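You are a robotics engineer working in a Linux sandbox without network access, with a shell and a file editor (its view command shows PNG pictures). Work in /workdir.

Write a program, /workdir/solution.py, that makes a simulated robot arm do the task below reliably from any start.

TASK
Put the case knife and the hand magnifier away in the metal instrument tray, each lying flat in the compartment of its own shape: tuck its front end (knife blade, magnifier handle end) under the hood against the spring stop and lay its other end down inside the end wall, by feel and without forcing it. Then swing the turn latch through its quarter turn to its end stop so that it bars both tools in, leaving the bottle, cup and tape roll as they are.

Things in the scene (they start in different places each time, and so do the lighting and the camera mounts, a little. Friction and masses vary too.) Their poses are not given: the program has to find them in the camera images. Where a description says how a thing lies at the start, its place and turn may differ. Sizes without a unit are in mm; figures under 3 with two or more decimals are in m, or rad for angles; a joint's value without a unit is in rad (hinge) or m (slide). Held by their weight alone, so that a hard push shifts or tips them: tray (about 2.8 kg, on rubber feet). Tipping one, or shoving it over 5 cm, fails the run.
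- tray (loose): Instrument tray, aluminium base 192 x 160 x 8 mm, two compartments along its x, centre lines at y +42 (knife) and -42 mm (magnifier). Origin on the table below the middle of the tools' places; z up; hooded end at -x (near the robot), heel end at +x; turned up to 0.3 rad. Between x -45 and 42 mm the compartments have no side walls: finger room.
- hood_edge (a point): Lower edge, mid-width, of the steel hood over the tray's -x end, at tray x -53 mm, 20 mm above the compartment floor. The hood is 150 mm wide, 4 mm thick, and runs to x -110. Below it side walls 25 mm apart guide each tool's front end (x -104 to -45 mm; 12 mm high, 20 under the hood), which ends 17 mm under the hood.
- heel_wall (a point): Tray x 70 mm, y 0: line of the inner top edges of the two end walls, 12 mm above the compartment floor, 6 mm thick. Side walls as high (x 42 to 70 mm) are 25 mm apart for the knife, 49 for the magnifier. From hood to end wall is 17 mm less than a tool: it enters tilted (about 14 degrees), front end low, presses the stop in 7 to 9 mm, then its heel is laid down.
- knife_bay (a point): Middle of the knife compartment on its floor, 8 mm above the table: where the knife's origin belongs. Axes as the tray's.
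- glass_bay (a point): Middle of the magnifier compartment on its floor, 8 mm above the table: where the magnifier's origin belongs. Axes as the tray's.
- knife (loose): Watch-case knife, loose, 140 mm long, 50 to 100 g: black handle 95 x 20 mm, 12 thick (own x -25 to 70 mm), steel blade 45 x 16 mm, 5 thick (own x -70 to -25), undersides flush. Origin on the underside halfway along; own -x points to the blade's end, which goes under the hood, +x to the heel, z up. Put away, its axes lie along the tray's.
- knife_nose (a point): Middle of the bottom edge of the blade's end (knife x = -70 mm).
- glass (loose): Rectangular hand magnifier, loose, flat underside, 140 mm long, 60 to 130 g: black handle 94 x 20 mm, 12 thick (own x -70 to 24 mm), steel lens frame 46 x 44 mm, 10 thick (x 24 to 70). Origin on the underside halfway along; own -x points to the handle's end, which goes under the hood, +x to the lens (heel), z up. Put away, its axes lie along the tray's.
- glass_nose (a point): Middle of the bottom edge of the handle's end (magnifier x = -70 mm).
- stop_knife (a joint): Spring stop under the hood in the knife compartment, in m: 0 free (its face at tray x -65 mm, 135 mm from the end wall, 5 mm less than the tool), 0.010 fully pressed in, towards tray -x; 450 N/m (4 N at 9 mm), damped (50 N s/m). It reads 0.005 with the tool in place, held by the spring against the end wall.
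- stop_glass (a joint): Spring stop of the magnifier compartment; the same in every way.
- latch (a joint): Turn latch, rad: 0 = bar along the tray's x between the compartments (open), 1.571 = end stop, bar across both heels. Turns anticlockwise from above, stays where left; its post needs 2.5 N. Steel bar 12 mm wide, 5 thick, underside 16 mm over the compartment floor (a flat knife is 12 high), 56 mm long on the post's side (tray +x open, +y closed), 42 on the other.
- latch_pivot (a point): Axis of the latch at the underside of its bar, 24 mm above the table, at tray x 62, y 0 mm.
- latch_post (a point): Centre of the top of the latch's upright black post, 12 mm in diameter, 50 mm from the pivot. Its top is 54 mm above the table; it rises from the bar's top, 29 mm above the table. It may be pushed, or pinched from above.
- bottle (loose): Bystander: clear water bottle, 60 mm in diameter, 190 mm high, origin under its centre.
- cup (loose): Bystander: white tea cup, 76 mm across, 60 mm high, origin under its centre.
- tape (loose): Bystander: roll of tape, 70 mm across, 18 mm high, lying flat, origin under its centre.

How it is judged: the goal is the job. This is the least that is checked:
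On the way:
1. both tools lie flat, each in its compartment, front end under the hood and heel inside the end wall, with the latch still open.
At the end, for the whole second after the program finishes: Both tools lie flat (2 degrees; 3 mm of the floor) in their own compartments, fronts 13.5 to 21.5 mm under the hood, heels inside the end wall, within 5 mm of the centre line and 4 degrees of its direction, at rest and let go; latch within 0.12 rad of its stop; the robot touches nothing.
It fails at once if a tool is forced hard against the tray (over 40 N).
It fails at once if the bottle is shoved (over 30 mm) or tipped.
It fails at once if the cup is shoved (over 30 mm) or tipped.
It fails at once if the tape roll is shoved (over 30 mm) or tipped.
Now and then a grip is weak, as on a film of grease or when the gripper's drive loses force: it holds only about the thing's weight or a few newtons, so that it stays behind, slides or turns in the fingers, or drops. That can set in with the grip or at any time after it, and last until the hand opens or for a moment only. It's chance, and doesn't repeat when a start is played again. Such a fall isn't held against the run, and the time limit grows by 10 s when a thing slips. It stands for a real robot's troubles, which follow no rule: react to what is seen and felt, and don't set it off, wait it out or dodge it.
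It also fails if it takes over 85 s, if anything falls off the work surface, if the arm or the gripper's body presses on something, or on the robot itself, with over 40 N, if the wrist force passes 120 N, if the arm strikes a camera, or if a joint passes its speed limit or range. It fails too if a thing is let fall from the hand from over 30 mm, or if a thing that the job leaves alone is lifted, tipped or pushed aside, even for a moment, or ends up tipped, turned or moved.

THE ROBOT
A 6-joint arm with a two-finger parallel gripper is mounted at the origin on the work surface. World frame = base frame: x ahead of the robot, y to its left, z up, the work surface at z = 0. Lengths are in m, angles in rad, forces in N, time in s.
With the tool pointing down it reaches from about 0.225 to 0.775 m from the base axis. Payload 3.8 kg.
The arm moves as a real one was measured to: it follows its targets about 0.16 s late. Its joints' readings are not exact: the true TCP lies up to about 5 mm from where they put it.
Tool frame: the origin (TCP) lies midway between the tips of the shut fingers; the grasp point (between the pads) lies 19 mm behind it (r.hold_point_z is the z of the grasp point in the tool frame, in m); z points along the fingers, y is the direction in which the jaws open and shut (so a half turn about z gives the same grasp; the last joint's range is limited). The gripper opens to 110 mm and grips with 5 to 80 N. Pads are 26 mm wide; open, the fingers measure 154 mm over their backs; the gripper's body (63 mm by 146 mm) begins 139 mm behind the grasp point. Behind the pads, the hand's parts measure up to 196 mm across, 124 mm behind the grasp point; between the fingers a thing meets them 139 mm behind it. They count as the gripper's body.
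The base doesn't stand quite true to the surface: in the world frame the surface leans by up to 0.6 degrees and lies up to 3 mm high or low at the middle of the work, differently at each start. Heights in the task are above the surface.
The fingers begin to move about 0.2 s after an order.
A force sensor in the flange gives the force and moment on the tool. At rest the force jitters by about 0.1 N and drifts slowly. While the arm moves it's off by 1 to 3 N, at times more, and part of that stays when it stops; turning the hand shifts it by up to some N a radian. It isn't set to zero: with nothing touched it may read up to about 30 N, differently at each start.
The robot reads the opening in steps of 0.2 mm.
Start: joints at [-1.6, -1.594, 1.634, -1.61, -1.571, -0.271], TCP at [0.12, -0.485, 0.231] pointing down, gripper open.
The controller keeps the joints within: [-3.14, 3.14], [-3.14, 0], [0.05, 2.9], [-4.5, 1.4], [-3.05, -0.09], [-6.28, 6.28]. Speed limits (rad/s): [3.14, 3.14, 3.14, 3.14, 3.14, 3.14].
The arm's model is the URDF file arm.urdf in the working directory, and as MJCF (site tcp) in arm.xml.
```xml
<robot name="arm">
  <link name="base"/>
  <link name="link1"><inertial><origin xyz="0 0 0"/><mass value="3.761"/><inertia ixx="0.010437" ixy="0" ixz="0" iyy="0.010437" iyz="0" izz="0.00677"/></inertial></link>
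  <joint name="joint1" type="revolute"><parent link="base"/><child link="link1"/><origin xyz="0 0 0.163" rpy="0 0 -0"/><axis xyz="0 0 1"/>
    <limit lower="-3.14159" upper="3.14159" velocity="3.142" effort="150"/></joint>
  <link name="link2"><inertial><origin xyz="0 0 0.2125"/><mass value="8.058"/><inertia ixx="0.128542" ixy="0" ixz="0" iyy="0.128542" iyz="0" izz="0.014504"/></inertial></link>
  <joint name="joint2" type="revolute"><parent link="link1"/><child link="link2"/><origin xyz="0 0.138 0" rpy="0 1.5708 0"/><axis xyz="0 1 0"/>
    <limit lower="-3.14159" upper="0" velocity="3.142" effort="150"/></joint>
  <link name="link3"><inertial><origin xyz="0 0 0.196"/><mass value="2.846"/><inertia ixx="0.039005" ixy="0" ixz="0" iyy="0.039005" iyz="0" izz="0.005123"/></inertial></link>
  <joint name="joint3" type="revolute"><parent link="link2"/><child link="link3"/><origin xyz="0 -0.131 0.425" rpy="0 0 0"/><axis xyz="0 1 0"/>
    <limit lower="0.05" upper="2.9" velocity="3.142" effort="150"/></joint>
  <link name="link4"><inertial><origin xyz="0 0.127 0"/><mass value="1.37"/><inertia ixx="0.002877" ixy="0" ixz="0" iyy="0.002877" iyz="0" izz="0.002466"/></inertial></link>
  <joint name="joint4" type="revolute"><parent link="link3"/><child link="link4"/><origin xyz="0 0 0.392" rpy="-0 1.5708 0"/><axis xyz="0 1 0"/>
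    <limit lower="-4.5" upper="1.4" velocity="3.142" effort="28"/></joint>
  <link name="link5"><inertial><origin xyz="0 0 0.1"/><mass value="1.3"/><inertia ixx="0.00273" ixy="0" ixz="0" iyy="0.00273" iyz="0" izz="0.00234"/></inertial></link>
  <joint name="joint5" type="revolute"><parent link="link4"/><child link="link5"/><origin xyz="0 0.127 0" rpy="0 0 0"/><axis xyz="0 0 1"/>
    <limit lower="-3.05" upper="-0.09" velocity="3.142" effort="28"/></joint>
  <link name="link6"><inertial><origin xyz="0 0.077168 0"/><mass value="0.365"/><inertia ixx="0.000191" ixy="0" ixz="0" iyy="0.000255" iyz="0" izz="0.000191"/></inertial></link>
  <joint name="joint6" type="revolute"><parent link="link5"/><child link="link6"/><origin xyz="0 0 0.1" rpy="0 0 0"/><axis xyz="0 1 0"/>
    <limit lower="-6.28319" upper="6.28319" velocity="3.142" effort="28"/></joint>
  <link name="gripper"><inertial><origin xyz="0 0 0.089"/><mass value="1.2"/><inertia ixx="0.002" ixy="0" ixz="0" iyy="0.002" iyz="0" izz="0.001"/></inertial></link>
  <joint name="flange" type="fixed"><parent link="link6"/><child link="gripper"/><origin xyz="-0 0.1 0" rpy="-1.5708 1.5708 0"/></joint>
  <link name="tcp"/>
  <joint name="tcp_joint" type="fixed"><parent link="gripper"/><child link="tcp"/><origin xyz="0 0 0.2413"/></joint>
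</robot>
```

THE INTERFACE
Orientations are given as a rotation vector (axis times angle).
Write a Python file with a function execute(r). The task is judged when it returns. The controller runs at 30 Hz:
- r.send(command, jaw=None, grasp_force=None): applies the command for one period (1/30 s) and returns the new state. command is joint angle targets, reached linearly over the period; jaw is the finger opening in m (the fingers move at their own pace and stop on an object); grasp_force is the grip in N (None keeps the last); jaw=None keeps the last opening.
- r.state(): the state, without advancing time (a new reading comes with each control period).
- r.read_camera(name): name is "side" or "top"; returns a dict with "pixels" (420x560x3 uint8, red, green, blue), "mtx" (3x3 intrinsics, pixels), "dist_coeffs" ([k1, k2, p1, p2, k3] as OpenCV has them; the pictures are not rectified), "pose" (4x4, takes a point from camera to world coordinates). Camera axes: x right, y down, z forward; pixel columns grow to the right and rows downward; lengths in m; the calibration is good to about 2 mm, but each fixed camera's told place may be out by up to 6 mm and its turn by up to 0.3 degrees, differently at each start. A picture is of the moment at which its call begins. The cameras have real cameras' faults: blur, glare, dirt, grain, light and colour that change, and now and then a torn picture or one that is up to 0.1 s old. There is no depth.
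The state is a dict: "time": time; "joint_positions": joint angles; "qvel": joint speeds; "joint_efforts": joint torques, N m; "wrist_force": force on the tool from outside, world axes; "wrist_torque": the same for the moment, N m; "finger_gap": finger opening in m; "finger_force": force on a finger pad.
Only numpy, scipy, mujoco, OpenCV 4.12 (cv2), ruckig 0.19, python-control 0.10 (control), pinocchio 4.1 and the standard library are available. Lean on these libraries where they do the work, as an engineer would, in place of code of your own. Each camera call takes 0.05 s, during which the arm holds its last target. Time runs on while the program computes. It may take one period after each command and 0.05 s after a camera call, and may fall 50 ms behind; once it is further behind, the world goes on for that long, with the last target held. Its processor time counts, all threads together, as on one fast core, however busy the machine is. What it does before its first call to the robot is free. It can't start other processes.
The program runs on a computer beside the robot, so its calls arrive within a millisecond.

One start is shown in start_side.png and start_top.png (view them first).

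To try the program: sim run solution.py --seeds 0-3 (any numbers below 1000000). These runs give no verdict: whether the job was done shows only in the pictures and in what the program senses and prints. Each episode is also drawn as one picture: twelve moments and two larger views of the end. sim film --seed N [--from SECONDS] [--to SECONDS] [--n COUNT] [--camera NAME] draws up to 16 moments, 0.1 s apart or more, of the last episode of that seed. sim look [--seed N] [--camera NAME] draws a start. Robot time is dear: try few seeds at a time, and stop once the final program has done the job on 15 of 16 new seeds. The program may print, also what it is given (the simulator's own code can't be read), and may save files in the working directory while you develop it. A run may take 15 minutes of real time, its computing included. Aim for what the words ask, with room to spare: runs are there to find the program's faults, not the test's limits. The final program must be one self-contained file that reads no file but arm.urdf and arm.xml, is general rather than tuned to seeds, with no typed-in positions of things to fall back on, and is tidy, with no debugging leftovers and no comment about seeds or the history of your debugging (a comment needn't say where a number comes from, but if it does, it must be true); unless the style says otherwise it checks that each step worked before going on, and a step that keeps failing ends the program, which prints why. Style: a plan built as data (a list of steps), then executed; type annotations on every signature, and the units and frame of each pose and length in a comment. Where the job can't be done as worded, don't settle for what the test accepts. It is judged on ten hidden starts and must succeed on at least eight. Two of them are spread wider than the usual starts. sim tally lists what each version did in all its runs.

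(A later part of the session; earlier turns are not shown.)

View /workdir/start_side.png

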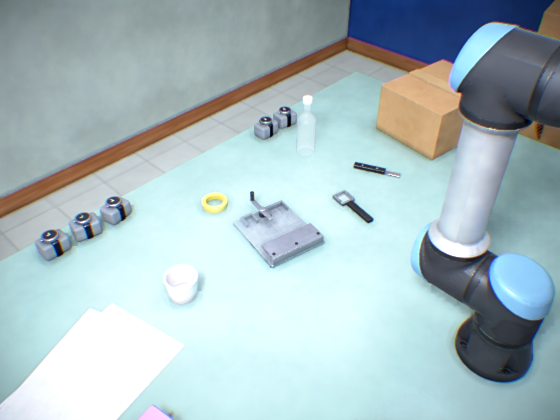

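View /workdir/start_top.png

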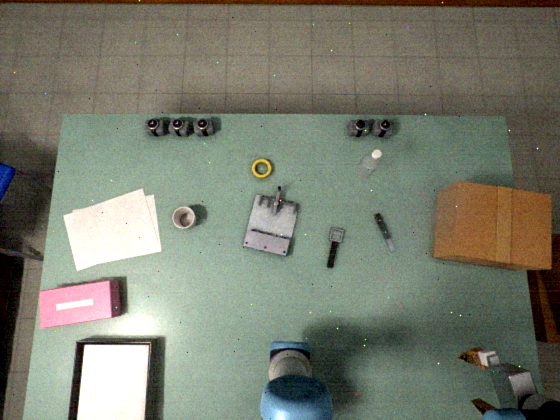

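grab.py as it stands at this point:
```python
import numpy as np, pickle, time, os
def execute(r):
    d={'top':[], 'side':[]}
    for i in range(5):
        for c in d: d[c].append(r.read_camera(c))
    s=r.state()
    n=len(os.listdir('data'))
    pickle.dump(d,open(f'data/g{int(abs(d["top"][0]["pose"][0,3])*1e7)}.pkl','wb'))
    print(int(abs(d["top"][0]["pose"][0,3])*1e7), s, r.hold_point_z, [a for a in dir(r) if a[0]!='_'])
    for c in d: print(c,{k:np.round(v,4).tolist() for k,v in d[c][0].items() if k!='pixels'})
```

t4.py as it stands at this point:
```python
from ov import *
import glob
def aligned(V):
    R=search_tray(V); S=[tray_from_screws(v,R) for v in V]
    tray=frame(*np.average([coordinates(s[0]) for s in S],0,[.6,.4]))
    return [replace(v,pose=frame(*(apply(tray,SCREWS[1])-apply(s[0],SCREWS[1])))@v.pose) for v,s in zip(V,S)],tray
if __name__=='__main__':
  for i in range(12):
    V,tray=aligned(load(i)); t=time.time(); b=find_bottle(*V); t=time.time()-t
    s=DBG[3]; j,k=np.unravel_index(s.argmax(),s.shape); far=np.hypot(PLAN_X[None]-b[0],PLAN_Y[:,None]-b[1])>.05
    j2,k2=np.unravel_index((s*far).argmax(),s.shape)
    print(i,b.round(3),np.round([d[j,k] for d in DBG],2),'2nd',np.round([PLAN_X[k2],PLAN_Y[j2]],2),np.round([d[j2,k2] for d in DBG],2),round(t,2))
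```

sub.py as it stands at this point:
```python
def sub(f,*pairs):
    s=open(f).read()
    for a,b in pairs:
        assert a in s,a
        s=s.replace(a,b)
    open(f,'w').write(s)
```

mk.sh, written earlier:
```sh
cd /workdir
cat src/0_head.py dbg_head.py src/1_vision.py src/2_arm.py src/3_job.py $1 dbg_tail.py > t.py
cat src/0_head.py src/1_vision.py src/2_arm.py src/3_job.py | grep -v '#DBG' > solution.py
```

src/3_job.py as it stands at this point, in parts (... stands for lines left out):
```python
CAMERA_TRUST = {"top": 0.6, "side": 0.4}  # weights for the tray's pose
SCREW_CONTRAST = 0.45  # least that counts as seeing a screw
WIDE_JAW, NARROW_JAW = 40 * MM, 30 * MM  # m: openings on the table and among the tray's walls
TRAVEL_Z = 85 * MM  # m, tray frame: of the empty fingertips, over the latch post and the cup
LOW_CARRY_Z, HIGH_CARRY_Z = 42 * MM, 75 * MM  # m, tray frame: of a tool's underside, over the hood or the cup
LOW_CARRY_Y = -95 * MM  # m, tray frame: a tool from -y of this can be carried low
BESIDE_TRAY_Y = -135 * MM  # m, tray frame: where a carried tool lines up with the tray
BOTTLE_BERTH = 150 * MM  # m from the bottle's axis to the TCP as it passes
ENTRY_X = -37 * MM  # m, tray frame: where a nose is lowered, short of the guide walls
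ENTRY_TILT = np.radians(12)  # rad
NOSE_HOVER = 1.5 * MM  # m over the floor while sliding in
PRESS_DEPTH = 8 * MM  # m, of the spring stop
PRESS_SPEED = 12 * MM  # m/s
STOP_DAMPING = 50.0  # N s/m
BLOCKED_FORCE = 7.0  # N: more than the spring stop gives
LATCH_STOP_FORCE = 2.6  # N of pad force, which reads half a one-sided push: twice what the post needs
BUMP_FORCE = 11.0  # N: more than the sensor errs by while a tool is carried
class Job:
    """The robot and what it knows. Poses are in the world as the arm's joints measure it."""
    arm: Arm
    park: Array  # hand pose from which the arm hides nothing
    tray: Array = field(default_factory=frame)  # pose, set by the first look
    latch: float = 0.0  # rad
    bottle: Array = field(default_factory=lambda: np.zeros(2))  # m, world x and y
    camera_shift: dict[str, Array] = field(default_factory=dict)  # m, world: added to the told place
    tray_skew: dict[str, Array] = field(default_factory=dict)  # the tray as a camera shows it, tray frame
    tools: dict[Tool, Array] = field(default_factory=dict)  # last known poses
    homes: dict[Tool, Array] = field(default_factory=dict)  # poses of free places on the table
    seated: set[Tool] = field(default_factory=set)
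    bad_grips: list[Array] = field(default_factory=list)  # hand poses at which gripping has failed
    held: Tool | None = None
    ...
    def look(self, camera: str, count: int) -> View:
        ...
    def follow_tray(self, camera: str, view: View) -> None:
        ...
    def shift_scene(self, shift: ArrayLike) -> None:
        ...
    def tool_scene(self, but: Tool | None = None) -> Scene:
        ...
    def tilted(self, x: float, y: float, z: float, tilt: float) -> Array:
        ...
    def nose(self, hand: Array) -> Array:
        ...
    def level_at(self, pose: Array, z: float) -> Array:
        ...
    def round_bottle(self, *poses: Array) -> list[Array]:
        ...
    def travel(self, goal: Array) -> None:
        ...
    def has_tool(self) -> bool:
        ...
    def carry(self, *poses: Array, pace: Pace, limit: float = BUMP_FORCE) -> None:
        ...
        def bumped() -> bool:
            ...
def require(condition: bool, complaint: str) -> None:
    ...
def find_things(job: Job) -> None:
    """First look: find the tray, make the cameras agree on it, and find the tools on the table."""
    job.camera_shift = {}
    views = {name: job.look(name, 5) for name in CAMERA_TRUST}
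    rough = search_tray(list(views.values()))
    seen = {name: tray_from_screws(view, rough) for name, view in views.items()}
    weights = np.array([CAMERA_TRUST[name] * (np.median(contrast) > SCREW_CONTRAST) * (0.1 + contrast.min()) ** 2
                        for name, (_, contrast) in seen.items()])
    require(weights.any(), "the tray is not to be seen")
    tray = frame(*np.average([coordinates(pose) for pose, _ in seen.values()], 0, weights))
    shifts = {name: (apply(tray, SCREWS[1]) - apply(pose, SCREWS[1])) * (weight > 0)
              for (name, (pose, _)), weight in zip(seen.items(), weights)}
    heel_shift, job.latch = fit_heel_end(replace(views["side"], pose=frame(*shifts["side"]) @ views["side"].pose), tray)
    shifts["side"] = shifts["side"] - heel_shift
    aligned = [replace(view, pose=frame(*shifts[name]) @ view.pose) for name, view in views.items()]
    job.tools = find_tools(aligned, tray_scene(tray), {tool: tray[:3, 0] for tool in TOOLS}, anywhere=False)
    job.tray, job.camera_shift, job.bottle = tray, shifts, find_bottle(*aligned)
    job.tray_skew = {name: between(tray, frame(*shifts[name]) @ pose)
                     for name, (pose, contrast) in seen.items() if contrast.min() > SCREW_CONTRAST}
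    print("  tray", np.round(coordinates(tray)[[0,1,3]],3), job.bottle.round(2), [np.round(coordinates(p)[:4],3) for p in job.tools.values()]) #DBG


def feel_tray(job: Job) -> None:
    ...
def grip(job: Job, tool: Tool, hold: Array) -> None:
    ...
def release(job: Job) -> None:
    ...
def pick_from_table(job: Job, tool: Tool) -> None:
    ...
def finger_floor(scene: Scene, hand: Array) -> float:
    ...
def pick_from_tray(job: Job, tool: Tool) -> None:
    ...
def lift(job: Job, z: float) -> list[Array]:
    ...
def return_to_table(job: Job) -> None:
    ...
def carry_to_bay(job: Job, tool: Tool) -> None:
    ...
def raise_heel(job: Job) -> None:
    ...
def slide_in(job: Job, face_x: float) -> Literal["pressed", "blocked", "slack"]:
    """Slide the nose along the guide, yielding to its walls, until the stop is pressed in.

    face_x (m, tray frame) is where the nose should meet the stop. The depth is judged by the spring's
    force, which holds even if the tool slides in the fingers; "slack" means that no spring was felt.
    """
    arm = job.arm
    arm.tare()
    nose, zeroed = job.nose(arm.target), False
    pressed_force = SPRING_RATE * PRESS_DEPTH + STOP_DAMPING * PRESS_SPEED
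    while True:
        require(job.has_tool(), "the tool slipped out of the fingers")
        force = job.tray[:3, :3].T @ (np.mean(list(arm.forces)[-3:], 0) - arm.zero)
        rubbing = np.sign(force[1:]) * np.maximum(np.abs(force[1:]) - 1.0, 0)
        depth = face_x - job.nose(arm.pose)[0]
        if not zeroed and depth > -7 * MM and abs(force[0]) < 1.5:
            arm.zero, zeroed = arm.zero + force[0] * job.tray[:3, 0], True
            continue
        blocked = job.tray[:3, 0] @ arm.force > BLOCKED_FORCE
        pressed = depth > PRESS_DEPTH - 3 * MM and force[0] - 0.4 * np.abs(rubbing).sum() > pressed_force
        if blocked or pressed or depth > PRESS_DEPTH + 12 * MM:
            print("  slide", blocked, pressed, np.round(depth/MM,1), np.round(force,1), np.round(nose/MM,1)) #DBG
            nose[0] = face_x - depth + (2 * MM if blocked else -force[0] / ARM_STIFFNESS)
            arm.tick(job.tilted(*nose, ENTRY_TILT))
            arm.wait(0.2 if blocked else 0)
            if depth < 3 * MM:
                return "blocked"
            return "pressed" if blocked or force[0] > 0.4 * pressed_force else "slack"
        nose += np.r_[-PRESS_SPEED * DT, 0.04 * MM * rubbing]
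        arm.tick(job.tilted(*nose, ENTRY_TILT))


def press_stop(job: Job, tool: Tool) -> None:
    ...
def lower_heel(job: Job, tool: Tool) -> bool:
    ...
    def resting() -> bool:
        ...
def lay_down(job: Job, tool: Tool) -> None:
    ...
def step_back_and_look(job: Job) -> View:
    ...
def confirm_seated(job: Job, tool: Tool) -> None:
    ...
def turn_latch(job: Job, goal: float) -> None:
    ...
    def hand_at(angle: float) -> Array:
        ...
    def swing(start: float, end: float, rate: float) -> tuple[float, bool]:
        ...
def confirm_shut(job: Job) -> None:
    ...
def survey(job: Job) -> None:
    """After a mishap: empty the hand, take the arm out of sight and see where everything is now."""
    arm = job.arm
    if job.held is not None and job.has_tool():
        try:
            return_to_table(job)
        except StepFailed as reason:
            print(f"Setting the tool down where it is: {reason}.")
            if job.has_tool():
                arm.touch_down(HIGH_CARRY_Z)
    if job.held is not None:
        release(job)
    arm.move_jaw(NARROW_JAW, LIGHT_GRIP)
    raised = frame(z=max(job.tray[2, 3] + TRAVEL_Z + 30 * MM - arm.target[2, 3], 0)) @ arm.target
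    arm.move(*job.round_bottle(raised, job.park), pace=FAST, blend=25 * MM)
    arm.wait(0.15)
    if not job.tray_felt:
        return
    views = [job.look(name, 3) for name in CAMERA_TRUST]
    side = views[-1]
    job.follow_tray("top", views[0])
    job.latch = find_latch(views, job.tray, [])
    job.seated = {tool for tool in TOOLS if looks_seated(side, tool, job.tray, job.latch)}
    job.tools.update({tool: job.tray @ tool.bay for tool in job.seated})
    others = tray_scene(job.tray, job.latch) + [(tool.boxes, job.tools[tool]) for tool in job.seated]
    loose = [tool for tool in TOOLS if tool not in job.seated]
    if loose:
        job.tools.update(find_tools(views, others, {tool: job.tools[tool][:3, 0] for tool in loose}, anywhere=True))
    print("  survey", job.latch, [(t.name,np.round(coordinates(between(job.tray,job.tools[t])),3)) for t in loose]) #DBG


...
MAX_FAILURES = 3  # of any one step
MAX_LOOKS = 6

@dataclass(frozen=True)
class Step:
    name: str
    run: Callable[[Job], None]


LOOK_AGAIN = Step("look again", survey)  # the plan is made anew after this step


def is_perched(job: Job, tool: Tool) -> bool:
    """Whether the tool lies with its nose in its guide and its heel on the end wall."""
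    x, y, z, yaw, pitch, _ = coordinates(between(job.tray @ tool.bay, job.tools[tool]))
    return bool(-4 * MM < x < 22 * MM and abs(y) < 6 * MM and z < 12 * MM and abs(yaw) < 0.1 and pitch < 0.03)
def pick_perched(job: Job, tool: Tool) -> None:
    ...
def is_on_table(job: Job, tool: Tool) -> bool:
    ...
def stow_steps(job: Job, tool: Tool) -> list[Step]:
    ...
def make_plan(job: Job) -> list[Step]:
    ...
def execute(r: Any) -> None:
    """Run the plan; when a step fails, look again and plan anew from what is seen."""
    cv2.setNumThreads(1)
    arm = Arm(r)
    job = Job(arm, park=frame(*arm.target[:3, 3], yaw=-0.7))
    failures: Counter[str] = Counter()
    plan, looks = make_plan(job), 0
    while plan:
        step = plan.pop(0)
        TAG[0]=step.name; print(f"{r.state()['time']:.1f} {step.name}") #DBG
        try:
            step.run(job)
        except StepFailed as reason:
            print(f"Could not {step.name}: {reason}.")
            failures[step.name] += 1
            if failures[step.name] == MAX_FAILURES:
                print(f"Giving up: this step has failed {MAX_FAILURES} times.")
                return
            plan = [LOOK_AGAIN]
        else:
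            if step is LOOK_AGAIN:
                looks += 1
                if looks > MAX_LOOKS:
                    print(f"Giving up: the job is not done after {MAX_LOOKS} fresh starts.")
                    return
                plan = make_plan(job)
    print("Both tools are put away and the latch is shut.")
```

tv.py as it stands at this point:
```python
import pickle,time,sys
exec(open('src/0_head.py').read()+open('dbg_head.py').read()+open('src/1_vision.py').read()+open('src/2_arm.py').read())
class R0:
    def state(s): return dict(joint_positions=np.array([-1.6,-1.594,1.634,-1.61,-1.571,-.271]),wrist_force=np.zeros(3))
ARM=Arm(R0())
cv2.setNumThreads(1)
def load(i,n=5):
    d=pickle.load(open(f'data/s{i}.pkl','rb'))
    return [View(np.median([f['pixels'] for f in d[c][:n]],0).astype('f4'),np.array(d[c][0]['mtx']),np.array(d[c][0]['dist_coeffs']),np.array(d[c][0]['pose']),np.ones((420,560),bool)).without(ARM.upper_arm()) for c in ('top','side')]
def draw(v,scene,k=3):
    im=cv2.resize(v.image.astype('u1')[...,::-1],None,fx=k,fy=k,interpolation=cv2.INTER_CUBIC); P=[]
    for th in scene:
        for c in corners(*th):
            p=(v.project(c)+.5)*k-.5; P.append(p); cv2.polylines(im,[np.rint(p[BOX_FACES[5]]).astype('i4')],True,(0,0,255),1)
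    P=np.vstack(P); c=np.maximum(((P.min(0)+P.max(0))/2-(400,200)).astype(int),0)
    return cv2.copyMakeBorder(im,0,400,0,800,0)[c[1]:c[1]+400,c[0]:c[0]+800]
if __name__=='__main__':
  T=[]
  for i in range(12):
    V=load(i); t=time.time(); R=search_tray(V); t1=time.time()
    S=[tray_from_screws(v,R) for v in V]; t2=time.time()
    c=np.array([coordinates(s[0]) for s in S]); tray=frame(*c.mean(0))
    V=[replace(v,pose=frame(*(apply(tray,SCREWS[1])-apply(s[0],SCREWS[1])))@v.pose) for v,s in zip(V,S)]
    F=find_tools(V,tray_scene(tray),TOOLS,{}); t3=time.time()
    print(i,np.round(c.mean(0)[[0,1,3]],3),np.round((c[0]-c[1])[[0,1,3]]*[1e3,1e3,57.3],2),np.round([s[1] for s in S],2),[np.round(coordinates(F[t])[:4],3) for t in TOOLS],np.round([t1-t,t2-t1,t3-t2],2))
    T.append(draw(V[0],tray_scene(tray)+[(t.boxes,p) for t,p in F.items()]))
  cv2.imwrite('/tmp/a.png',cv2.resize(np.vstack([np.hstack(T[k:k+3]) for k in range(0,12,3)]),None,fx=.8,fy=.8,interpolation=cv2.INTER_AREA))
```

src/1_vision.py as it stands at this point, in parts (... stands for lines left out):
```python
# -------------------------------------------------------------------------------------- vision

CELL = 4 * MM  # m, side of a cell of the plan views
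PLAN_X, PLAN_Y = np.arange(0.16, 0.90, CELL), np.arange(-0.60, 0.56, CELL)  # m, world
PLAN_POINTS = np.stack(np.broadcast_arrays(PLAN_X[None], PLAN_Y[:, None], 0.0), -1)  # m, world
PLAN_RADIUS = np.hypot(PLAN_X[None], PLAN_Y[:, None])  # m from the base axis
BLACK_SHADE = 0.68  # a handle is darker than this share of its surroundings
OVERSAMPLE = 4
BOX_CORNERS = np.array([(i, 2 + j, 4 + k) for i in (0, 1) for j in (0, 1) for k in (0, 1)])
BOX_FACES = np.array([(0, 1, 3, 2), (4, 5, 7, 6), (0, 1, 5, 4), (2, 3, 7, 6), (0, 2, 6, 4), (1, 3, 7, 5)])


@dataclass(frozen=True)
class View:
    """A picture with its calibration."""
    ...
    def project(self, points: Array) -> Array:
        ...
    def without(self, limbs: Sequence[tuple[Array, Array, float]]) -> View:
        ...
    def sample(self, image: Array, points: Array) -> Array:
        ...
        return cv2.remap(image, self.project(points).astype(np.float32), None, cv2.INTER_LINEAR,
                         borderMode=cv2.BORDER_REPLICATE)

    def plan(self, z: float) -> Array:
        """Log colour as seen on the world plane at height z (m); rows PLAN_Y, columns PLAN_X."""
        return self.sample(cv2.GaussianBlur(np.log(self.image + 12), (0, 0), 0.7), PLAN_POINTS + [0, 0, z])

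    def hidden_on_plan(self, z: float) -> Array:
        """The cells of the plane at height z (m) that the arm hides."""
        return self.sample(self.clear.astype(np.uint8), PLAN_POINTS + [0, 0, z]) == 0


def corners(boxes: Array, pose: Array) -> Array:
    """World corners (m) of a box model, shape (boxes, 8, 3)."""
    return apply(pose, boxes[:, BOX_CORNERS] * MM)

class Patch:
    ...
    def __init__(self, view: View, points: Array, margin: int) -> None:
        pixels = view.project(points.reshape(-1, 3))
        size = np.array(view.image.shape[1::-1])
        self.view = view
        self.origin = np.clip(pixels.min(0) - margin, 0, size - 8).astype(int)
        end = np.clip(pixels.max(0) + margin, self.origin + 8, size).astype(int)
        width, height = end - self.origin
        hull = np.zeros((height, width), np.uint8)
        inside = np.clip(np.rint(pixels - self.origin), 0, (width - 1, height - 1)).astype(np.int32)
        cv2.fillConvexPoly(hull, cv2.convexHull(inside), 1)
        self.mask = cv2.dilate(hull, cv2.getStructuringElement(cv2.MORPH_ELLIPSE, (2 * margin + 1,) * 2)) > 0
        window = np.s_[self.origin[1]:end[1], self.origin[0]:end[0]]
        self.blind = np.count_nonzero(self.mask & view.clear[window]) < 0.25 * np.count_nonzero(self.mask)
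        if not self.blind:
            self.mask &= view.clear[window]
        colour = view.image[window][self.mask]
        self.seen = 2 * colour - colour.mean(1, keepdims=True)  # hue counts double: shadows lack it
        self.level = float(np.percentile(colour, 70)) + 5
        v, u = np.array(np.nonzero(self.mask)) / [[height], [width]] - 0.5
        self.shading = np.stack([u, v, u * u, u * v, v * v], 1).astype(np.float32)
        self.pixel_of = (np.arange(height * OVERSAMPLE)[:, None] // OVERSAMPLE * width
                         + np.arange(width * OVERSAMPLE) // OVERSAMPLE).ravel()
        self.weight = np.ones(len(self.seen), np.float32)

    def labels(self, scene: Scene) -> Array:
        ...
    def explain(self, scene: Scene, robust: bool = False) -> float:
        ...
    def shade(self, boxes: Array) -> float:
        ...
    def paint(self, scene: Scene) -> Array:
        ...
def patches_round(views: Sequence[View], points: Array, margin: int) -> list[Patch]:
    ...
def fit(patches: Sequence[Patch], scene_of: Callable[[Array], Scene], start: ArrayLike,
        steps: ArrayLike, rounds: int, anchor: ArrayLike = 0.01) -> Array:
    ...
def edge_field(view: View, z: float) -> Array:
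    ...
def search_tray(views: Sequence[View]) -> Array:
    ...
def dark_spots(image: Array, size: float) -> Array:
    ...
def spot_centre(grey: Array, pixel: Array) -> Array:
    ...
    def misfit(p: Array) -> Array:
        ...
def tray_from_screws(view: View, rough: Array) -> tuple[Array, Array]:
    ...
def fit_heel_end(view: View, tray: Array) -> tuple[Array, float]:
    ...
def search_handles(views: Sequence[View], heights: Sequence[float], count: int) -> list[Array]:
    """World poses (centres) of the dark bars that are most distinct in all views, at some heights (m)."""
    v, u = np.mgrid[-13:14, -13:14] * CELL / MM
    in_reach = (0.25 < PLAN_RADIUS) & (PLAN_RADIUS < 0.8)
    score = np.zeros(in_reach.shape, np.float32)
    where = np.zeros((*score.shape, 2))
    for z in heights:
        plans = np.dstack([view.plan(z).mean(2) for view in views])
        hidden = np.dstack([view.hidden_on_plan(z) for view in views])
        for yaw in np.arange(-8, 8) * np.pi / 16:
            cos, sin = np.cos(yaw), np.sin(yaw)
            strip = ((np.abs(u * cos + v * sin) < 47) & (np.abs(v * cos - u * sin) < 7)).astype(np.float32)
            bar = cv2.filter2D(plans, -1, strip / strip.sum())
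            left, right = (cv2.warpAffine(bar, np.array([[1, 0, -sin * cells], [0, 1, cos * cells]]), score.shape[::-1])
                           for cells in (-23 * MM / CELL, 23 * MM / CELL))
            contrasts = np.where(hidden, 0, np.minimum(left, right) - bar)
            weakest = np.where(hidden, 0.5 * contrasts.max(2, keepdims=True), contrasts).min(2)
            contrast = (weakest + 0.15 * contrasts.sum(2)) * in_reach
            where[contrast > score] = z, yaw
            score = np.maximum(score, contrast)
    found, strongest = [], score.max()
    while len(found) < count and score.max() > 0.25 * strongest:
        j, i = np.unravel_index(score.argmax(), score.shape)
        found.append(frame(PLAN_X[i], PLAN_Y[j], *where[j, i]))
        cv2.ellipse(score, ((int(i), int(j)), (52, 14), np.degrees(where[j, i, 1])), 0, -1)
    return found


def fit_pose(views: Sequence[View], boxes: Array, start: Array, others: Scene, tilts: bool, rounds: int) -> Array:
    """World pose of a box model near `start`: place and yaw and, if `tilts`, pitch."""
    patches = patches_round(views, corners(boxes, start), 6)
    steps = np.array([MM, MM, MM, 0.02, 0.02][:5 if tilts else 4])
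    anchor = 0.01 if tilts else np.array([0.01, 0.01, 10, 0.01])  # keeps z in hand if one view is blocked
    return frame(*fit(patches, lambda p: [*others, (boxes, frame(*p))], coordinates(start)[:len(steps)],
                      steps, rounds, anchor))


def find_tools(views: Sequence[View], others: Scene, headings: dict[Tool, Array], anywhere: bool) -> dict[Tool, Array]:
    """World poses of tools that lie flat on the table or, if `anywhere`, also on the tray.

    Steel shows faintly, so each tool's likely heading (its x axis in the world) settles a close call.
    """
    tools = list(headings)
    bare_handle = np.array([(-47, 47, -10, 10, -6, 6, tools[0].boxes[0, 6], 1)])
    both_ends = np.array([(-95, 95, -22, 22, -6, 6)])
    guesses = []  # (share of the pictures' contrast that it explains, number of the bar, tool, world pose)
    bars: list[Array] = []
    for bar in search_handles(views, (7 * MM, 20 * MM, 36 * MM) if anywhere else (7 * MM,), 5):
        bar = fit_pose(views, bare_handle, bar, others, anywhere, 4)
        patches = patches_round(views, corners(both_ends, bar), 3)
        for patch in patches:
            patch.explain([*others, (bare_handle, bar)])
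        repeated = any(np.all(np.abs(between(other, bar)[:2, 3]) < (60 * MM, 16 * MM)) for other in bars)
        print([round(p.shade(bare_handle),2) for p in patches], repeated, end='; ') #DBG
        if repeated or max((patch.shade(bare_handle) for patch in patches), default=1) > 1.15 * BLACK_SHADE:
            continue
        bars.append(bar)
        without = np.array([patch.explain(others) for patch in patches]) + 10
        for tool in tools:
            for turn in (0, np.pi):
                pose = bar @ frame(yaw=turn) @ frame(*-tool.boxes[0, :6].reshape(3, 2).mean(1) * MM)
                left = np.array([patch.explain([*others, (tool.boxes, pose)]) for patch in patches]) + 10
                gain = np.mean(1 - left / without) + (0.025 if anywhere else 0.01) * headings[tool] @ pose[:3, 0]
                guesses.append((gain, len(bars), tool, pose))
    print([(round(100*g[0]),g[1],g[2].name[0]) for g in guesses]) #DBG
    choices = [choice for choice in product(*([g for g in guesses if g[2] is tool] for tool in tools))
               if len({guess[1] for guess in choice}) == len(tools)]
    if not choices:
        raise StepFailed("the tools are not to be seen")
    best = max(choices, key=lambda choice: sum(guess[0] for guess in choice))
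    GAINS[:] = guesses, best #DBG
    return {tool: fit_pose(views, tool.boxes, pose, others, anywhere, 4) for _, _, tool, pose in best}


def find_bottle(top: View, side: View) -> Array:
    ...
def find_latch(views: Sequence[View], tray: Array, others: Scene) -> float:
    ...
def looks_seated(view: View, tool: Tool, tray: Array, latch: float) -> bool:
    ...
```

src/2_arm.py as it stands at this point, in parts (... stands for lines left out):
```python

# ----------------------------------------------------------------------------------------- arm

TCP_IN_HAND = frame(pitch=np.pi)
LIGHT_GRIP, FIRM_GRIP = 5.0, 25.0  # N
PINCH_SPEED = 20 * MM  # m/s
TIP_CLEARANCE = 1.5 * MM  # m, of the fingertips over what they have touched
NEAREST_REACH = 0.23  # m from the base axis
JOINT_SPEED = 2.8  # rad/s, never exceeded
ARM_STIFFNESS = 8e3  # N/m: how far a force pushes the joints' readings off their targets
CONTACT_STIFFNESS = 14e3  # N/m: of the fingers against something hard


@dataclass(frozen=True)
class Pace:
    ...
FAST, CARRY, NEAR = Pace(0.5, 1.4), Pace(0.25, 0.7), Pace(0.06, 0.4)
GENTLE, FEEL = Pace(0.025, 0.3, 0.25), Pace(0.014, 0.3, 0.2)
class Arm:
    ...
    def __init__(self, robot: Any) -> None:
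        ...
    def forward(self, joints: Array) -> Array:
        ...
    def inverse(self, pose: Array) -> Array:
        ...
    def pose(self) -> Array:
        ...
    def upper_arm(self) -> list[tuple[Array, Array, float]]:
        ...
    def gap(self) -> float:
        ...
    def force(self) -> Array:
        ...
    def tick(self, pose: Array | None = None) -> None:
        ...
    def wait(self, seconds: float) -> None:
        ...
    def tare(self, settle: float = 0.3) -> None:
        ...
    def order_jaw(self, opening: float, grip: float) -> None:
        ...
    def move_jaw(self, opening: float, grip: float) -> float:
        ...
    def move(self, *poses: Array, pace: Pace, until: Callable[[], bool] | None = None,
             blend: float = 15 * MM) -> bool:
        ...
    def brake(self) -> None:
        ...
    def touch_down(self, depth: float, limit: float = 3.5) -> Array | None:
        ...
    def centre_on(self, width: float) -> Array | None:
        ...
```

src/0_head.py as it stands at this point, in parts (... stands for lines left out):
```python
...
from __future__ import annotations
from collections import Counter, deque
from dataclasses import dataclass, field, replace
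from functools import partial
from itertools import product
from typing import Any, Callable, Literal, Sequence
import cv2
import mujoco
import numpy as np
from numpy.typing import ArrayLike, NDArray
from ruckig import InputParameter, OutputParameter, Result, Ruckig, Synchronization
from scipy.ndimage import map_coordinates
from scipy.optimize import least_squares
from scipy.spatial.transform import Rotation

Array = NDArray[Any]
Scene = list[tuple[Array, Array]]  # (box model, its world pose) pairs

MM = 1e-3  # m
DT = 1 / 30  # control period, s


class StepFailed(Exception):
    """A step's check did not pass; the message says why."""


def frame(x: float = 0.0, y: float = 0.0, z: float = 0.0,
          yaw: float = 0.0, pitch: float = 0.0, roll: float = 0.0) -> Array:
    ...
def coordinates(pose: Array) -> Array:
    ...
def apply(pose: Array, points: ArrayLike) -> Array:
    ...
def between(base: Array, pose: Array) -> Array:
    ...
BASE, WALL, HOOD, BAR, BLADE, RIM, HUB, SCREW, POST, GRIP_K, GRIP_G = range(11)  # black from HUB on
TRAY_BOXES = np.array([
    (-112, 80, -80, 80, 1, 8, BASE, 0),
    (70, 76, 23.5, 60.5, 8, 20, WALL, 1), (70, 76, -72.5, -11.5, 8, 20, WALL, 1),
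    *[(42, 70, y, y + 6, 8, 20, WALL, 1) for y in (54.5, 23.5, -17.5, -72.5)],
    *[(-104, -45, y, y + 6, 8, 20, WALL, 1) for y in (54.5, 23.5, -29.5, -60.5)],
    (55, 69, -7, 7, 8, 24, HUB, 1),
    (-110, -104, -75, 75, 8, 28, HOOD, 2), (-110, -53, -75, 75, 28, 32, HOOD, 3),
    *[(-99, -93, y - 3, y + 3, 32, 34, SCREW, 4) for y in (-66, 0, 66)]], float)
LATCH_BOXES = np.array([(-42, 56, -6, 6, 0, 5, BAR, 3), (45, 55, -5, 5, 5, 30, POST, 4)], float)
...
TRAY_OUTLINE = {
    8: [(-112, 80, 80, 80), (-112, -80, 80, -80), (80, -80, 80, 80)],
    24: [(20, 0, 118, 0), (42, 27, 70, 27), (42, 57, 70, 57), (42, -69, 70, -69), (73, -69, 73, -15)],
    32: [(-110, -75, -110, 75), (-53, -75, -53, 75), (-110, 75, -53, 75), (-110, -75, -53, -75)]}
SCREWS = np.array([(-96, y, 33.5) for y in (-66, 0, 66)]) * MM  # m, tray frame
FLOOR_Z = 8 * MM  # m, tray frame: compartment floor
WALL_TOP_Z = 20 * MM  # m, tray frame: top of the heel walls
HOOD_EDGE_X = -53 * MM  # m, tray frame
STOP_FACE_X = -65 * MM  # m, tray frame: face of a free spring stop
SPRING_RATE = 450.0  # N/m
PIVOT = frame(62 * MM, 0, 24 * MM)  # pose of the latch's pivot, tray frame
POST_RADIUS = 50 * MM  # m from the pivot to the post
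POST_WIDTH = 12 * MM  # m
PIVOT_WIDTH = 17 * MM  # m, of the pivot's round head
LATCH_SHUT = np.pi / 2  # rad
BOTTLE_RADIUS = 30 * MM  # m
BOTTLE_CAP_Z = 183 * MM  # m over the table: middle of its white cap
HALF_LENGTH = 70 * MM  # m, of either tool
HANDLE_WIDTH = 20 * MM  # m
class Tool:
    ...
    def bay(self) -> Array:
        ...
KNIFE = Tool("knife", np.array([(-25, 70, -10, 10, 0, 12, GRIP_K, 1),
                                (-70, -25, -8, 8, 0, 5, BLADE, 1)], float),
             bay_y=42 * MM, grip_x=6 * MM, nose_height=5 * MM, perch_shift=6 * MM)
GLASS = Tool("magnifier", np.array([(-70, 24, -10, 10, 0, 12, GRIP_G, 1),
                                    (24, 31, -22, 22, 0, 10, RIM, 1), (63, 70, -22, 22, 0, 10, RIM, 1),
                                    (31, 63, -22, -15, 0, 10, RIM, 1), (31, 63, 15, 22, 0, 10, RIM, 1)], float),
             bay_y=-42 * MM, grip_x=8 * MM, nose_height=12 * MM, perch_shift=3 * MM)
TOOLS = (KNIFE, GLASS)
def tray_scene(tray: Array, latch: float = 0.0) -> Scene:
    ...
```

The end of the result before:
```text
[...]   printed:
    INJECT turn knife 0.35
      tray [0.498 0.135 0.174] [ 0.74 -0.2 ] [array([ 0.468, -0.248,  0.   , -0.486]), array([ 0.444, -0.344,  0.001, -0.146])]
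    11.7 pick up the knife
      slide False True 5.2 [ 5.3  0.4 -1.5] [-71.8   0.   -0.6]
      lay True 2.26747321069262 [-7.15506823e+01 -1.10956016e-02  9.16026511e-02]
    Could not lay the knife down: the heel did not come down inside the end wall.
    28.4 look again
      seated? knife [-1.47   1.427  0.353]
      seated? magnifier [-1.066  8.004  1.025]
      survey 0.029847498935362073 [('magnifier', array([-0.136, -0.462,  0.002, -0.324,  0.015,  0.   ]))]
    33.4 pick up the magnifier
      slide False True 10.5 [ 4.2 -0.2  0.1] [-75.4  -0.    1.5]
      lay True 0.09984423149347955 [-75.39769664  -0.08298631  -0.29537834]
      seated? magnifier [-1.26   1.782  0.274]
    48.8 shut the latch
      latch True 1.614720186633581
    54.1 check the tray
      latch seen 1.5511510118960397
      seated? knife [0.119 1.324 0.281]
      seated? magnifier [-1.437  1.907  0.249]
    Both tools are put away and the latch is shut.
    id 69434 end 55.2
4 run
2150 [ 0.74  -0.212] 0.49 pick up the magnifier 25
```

```bash
cd /workdir; sh mk.sh; awk 'length>120{print FNR": "length}' solution.py; grep -n 'DBG\|LOG\|PICS\|GAINS\|TAG\|seed' solution.py; python3 - <<'E'
import ast,re
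s=open('solution.py').read(); t=ast.parse(s)
for n in ast.walk(t):
    if isinstance(n,ast.FunctionDef):
        if n.returns is None or any(a.annotation is None and a.arg!='self' for a in n.args.args+n.args.kwonlyargs): print('unannotated',n.name)
names={n.id for n in ast.walk(t) if isinstance(n,ast.Name) and isinstance(n.ctx,ast.Store)}|{n.name for n in ast.walk(t) if isinstance(n,(ast.FunctionDef,ast.ClassDef,ast.alias))}
print([n for n in names if len(re.findall(r'\b'+n+r'\b',s))<2])
E
sim run solution.py --seeds 1000-1007 | sed 's/(forces smoothed.*limit)//' | tee f1.txt
```

```text
['execute', 'annotations']
seed 1000: ran (51.62 s, 0.37 s of it while the program computed)
  peaks : {'wrist_N': 10.41, 'joint_speed': 0.76}
  printed:
    Both tools are put away and the latch is shut.
seed 1001: ran (37.03 s, 4.92 s of it while the program computed)
  peaks : {'wrist_N': 15.68, 'joint_speed': 0.74}
  printed:
    Could not pick up the knife: the fingers closed to 6 mm, not on the handle.
    Could not take the knife from where it fell: the fingers closed to 7 mm, not on the handle.
    Could not take the knife from where it fell: the hand would come too near the base.
    Could not take the knife from where it fell: the hand would come too near the base.
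    Giving up: this step has failed 3 times.
seed 1002: ran (50.02 s, 0.43 s of it while the program computed)
  peaks : {'wrist_N': 11.74, 'joint_speed': 0.75}
  printed:
    Both tools are put away and the latch is shut.
seed 1003: ran (50.99 s, 0.51 s of it while the program computed)
  peaks : {'wrist_N': 11.68, 'joint_speed': 0.75}
  printed:
    Both tools are put away and the latch is shut.
seed 1004: ran (50.5 s, 0.78 s of it while the program computed)
  peaks : {'wrist_N': 9.65, 'joint_speed': 0.75}
  printed:
    Both tools are put away and the latch is shut.
seed 1005: ran (52.68 s, 0.79 s of it while the program computed)
  peaks : {'wrist_N': 12.28, 'joint_speed': 0.75}
  printed:
    Both tools are put away and the latch is shut.
seed 1006: ran (52.0 s, 0.98 s of it while the program computed)
  peaks : {'wrist_N': 11.9, 'joint_speed': 0.75}
  printed:
    Both tools are put away and the latch is shut.
seed 1007: ran (59.82 s, 2.1 s of it while the program computed)
  peaks : {'wrist_N': 9.44, 'joint_speed': 0.76}
  printed:
    Could not carry the knife to its compartment: the tool slipped out of the fingers.
    Both tools are put away and the latch is shut.
seed 1000 drawn, picture: /workdir/pics/film_90_1000.png
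seed 1001 drawn, picture: /workdir/pics/film_90_1001.png
seed 1002 drawn, picture: /workdir/pics/film_90_1002.png
seed 1003 drawn, picture: /workdir/pics/film_90_1003.png
seed 1004 drawn, picture: /workdir/pics/film_90_1004.png
seed 1005 drawn, picture: /workdir/pics/film_90_1005.png
seed 1006 drawn, picture: /workdir/pics/film_90_1006.png
seed 1007 drawn, picture: /workdir/pics/film_90_1007.png
8 run
```

View /workdir/pics/film_90_1001.png

```bash
cd /workdir; sim run grab.py --seeds 1001 >/dev/null; mv data/g*.pkl data/s48.pkl; OMP_NUM_THREADS=1 python3 - <<'E'
from t4 import *
V,tray=aligned(load(48)); cv2.imwrite('/tmp/a.png',cv2.resize(np.hstack([v.image[...,::-1] for v in V]).astype('u1'),None,fx=1.7,fy=1.7,interpolation=cv2.INTER_CUBIC))
print([coordinates(b)[:4].round(2) for b in search_handles(V,[.007],5)])
F=find_tools(V,tray_scene(tray),{t:tray[:3,0] for t in TOOLS},False); print(coordinates(tray),[coordinates(p).round(3) for p in F.values()])
E
```

View /tmp/a.png

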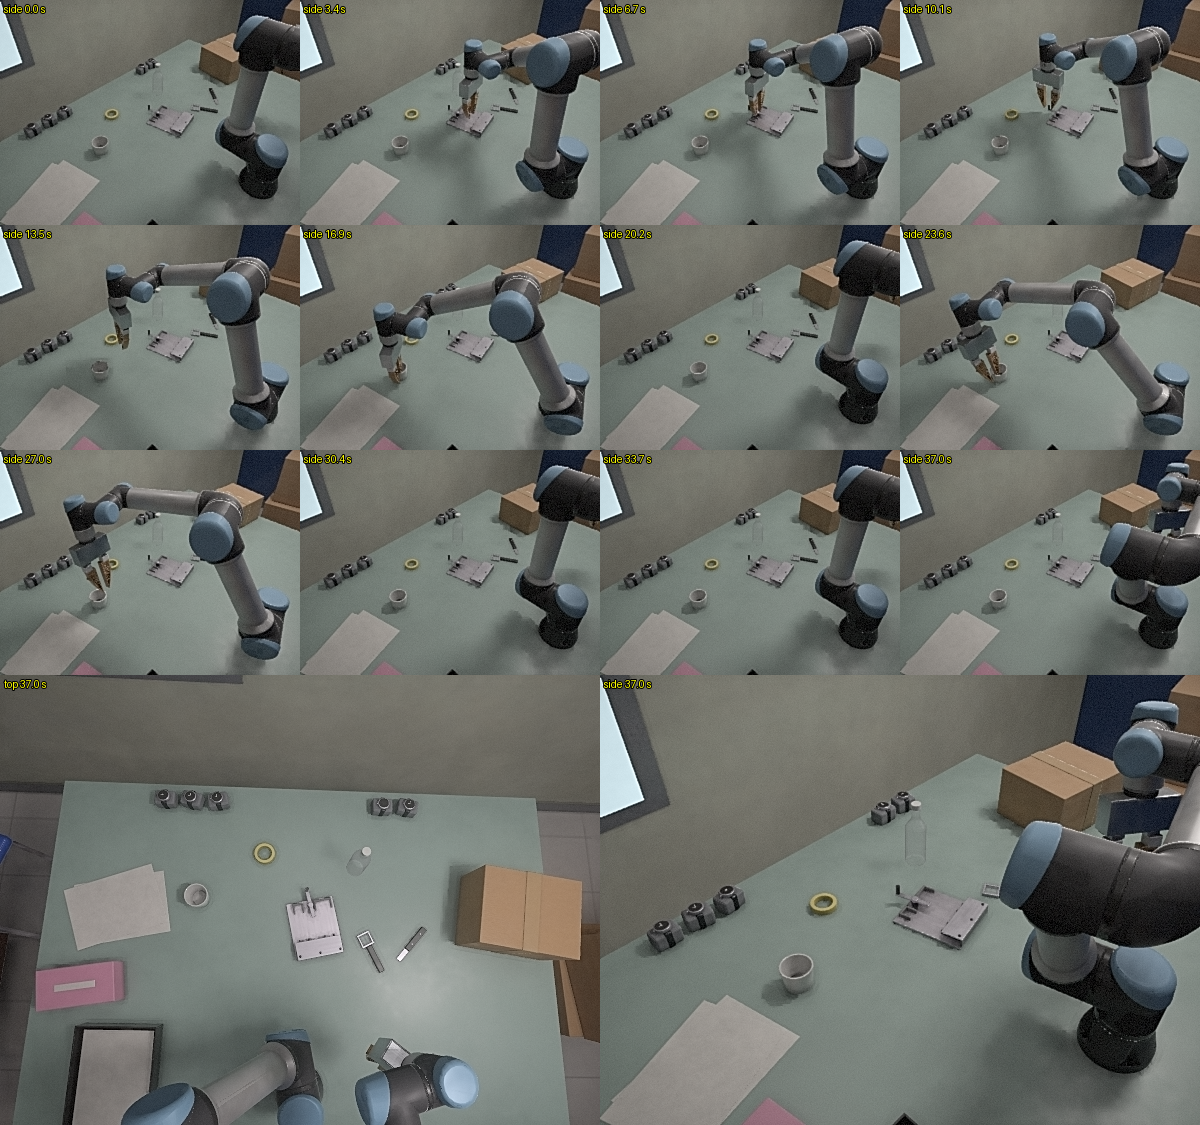

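```text
[array([ 0.18,  0.43,  0.01, -0.39]), array([ 0.48, -0.38,  0.01, -0.79]), array([0.61, 0.38, 0.01, 0.2 ]), array([0.18, 0.51, 0.01, 1.18]), array([0.41, 0.02, 0.01, 0.  ])]
[0.46, 0.86] False; [0.89, 0.2] False; [0.73, 0.5] False; [0.41, 0.86] False; [0.98, 0.44] False; [(21, 1, 'k'), (18, 1, 'k'), (21, 1, 'm'), (20, 1, 'm')]
Traceback (most recent call last):
  File "<stdin>", line 4, in <module>
  File "<string>", line 457, in find_tools
tv.StepFailed: the tools are not to be seen
```

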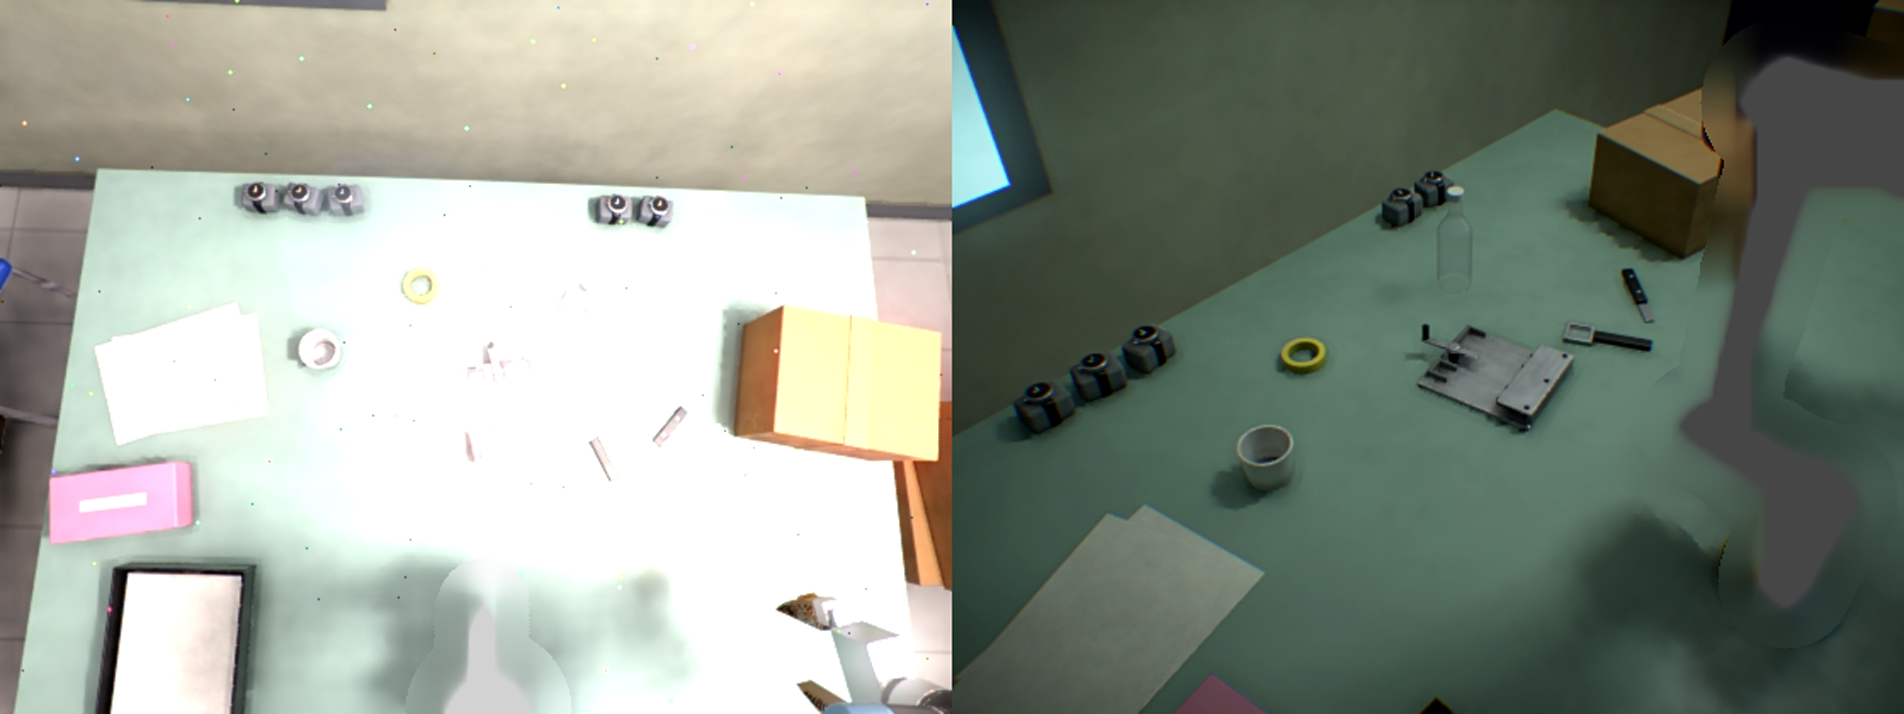

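```bash
cd /workdir; grep -B1 "survey" all.txt | tail -0; grep -A6 'look again' all.txt | grep -o "\[(.*" | grep "'k'\|'m'" | tail -7 | cut -c1-260; python3 - <<'E'
from sub import sub
sub('src/1_vision.py',
('''    def hidden_on_plan(self, z: float) -> Array:
        """The cells of the plane at height z (m) that the arm hides."""
        return self.sample(self.clear.astype(np.uint8), PLAN_POINTS + [0, 0, z]) == 0
''','''    def blind_on_plan(self, z: float) -> Array:
        """The cells of the plane at height z (m) that are hidden by the arm or washed out by glare."""
        glare = cv2.blur((self.image.min(2) > GLARE_LEVEL).astype(np.float32), (25, 25)) > GLARE_SHARE
        return self.sample((self.clear & ~glare).astype(np.uint8), PLAN_POINTS + [0, 0, z]) == 0
'''),("view.hidden_on_plan(z)","view.blind_on_plan(z)"),
("OVERSAMPLE = 4\n","GLARE_LEVEL, GLARE_SHARE = 245, 0.35  # a place is washed out if this share of its pixels is brighter\nLEAST_MATCH = 0.25  # share of the contrast around it that a tool must explain\nOVERSAMPLE = 4\n"),
("        self.level = float(","        self.washed_out = np.mean(colour.min(1) > GLARE_LEVEL) > GLARE_SHARE\n        self.level = float("),
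("        patches = patches_round(views, corners(both_ends, bar), 3)\n","        patches = patches_round(views, corners(both_ends, bar), 3)\n        patches = [patch for patch in patches if not patch.washed_out] or patches\n"),
("(0.25 < PLAN_RADIUS) & (PLAN_RADIUS < 0.8)","(NEAREST_REACH < PLAN_X[None]) & (PLAN_RADIUS < FARTHEST_REACH)"),
("if g[2] is tool]","if g[2] is tool and g[0] > LEAST_MATCH]"),
('''    choices = [choice for choice in product(*([g for g in guesses if g[2] is tool and g[0] > LEAST_MATCH] for tool in tools))
               if len({guess[1] for guess in choice}) == len(tools)]
''','''    per_tool = [[guess for guess in guesses if guess[2] is tool and guess[0] > LEAST_MATCH] for tool in tools]
    choices = [choice for choice in product(*per_tool) if len({guess[1] for guess in choice}) == len(tools)]
'''),
("np.array([0.01, 0.01, 10, 0.01])  # keeps z in hand if one view is blocked","np.array([0.01, 0.01, 10 if len(patches) > 1 else 1e6, 0.01])  # z needs two views"),
("    for bar in search_handles(views, (7 * MM, 20 * MM, 36 * MM) if anywhere else (7 * MM,), 5):","    heights = others[0][1][2, 3] + np.array([6, 20, 36] if anywhere else [6]) * MM  # m, world\n    for bar in search_handles(views, heights, 6):"),
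("    Steel shows faintly,","    `others` starts with the tray.\n    Steel shows faintly,"),
)
sub('src/2_arm.py',("NEAREST_REACH = 0.23  # m from the base axis\n",""))
sub('src/0_head.py',("DT = 1 / 30  # control period, s\n","DT = 1 / 30  # control period, s\nNEAREST_REACH, FARTHEST_REACH = 0.23, 0.8  # m from the base axis\n"))
sub('src/3_job.py',
("    job.tools = find_tools(aligned, tray_scene(tray), {tool: tray[:3, 0] for tool in TOOLS}, anywhere=False)\n",
 "    job.cameras = [name for name, weight in zip(views, weights) if weight > 0 or name == \"side\"]\n    job.tools = find_tools([aligned[name] for name in job.cameras], tray_scene(tray),\n                           {tool: tray[:3, 0] for tool in TOOLS}, anywhere=False)\n"),
("aligned = [replace(view, pose=frame(*shifts[name]) @ view.pose) for name, view in views.items()]","aligned = {name: replace(view, pose=frame(*shifts[name]) @ view.pose) for name, view in views.items()}"),
("find_bottle(*aligned)","find_bottle(aligned[\"top\"], aligned[\"side\"])"),
("    camera_shift: dict","    cameras: list[str] = field(default_factory=list)  # those fit to find tools with, the side camera last\n    camera_shift: dict"),
("[job.look(name, 3) for name in CAMERA_TRUST]","[job.look(name, 3) for name in job.cameras]"),
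('job.follow_tray("top", views[0])','job.follow_tray(job.cameras[0], views[0])'),
("        job.tools.update(find_tools(views, others, {tool: job.tools[tool][:3, 0] for tool in loose}, anywhere=True))",
 "        headings = {tool: job.tools[tool][:3, 0] for tool in loose}\n        job.tools.update(find_tools(views, others, headings, anywhere=len(views) > 1))"),
("if depth < 3 * MM:","if depth < -1 * MM:"),
)
E
cat > t9.py <<'E'
from t4 import *
import io,contextlib,multiprocessing as mp
exec(open('src/3_job.py').read())
class FR:
    def __init__(s,i,wash=0): s.d=pickle.load(open(f'data/s{i}.pkl','rb')); s.n=0; s.wash=wash
    def state(s): return R0().state()
    def read_camera(s,c):
        s.n+=1; f=dict(s.d[c][s.n%5])
        if c=='top' and s.wash: f['pixels']=np.clip(f['pixels']*1.+s.wash,0,255).astype('u1')
        return f
def run(i,w):
    j=Job(Arm(FR(i,w)),np.eye(4))
    try:
        with contextlib.redirect_stdout(io.StringIO()): find_things(j)
    except StepFailed as e: return None,str(e)
    return j,[round(100*b[0]) for b in GAINS[1]]
def one(i):
    j,g=run(i,0); o=f"{i} {len(j.cameras)} {g} {[coordinates(p)[[0,1,3]].round(2).tolist() for p in j.tools.values()]} b{j.bottle.round(2)}"
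    for w in (150,255):
        k,g=run(i,w)
        o+=f" | {g}" if k is None else f" | {len(k.cameras)} {[np.round(coordinates(between(between(j.tray,j.tools[t]),between(k.tray,k.tools[t])))[[0,1,3]]*[1e3,1e3,57]).astype(int).tolist() for t in TOOLS]} b{np.linalg.norm(k.bottle-j.bottle)*1e3:.0f}"
    return o
with mp.Pool(4) as p: print('\n'.join(p.map(one,range(49))))
E
OMP_NUM_THREADS=1 python3 t9.py
```

```text
[(81, 1, 'k'), (66, 1, 'k'), (71, 1, 'm'), (64, 1, 'm'), (121, 2, 'k'), (123, 2, 'k'), (98, 2, 'm'), (99, 2, 'm'), (91, 3, 'k'), (96, 3, 'k'), (119, 3, 'm'), (84, 3, 'm'), (113, 4, 'k'), (96, 4, 'k'), (100, 4, 'm'), (93, 4, 'm'), (25, 5, 'k'), (19, 5, 'k'), (1
[(239, 1, 'k'), (206, 1, 'k'), (209, 1, 'm'), (207, 1, 'm'), (173, 2, 'k'), (183, 2, 'k'), (193, 2, 'm'), (171, 2, 'm'), (16, 3, 'k'), (15, 3, 'k'), (17, 3, 'm'), (15, 3, 'm')]
[(67, 1, 'k'), (63, 1, 'k'), (81, 1, 'm'), (59, 1, 'm'), (41, 2, 'k'), (37, 2, 'k'), (41, 2, 'm'), (31, 2, 'm'), (39, 3, 'k'), (36, 3, 'k'), (31, 3, 'm'), (31, 3, 'm'), (23, 4, 'k'), (19, 4, 'k'), (25, 4, 'm'), (18, 4, 'm')]
[(68, 1, 'k'), (65, 1, 'k'), (81, 1, 'm'), (60, 1, 'm'), (80, 2, 'k'), (70, 2, 'k'), (75, 2, 'm'), (69, 2, 'm'), (22, 3, 'k'), (20, 3, 'k'), (17, 3, 'm'), (17, 3, 'm'), (22, 4, 'k'), (18, 4, 'k'), (23, 4, 'm'), (17, 4, 'm')]
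[(69, 1, 'k'), (65, 1, 'k'), (81, 1, 'm'), (62, 1, 'm'), (62, 2, 'k'), (50, 2, 'k'), (54, 2, 'm'), (50, 2, 'm'), (30, 3, 'k'), (29, 3, 'k'), (29, 3, 'm'), (29, 3, 'm'), (9, 4, 'k'), (9, 4, 'k'), (3, 4, 'm'), (7, 4, 'm')]
[(69, 1, 'k'), (65, 1, 'k'), (81, 1, 'm'), (62, 1, 'm'), (81, 2, 'k'), (67, 2, 'k'), (72, 2, 'm'), (66, 2, 'm'), (30, 3, 'k'), (30, 3, 'k'), (30, 3, 'm'), (29, 3, 'm'), (9, 4, 'k'), (10, 4, 'k'), (6, 4, 'm'), (9, 4, 'm')]
[(75, 1, 'm'), (60, 1, 'm'), (34, 2, 'm'), (33, 2, 'm')]
multiprocessing.pool.RemoteTraceback: 
"""
Traceback (most recent call last):
  File "/workdir/t9.py", line 20, in one
    k,g=run(i,w)
        ~~~^^^^^
  File "/workdir/t9.py", line 14, in run
    with contextlib.redirect_stdout(io.StringIO()): find_things(j)
                                                    ~~~~~~~~~~~^^^
  File "<string>", line 151, in find_things
  File "<string>", line 443, in find_tools
  File "<string>", line 409, in search_handles
ValueError: operands could not be broadcast together with shapes (291,185,1) () (291,185) 
"""

The above exception was the direct cause of the following exception:

Traceback (most recent call last):
  File "/workdir/t9.py", line 23, in <module>
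    with mp.Pool(4) as p: print('\n'.join(p.map(one,range(49))))
                                          ~~~~~^^^^^^^^^^^^^^^
ValueError: operands could not be broadcast together with shapes (291,185,1) () (291,185)
```

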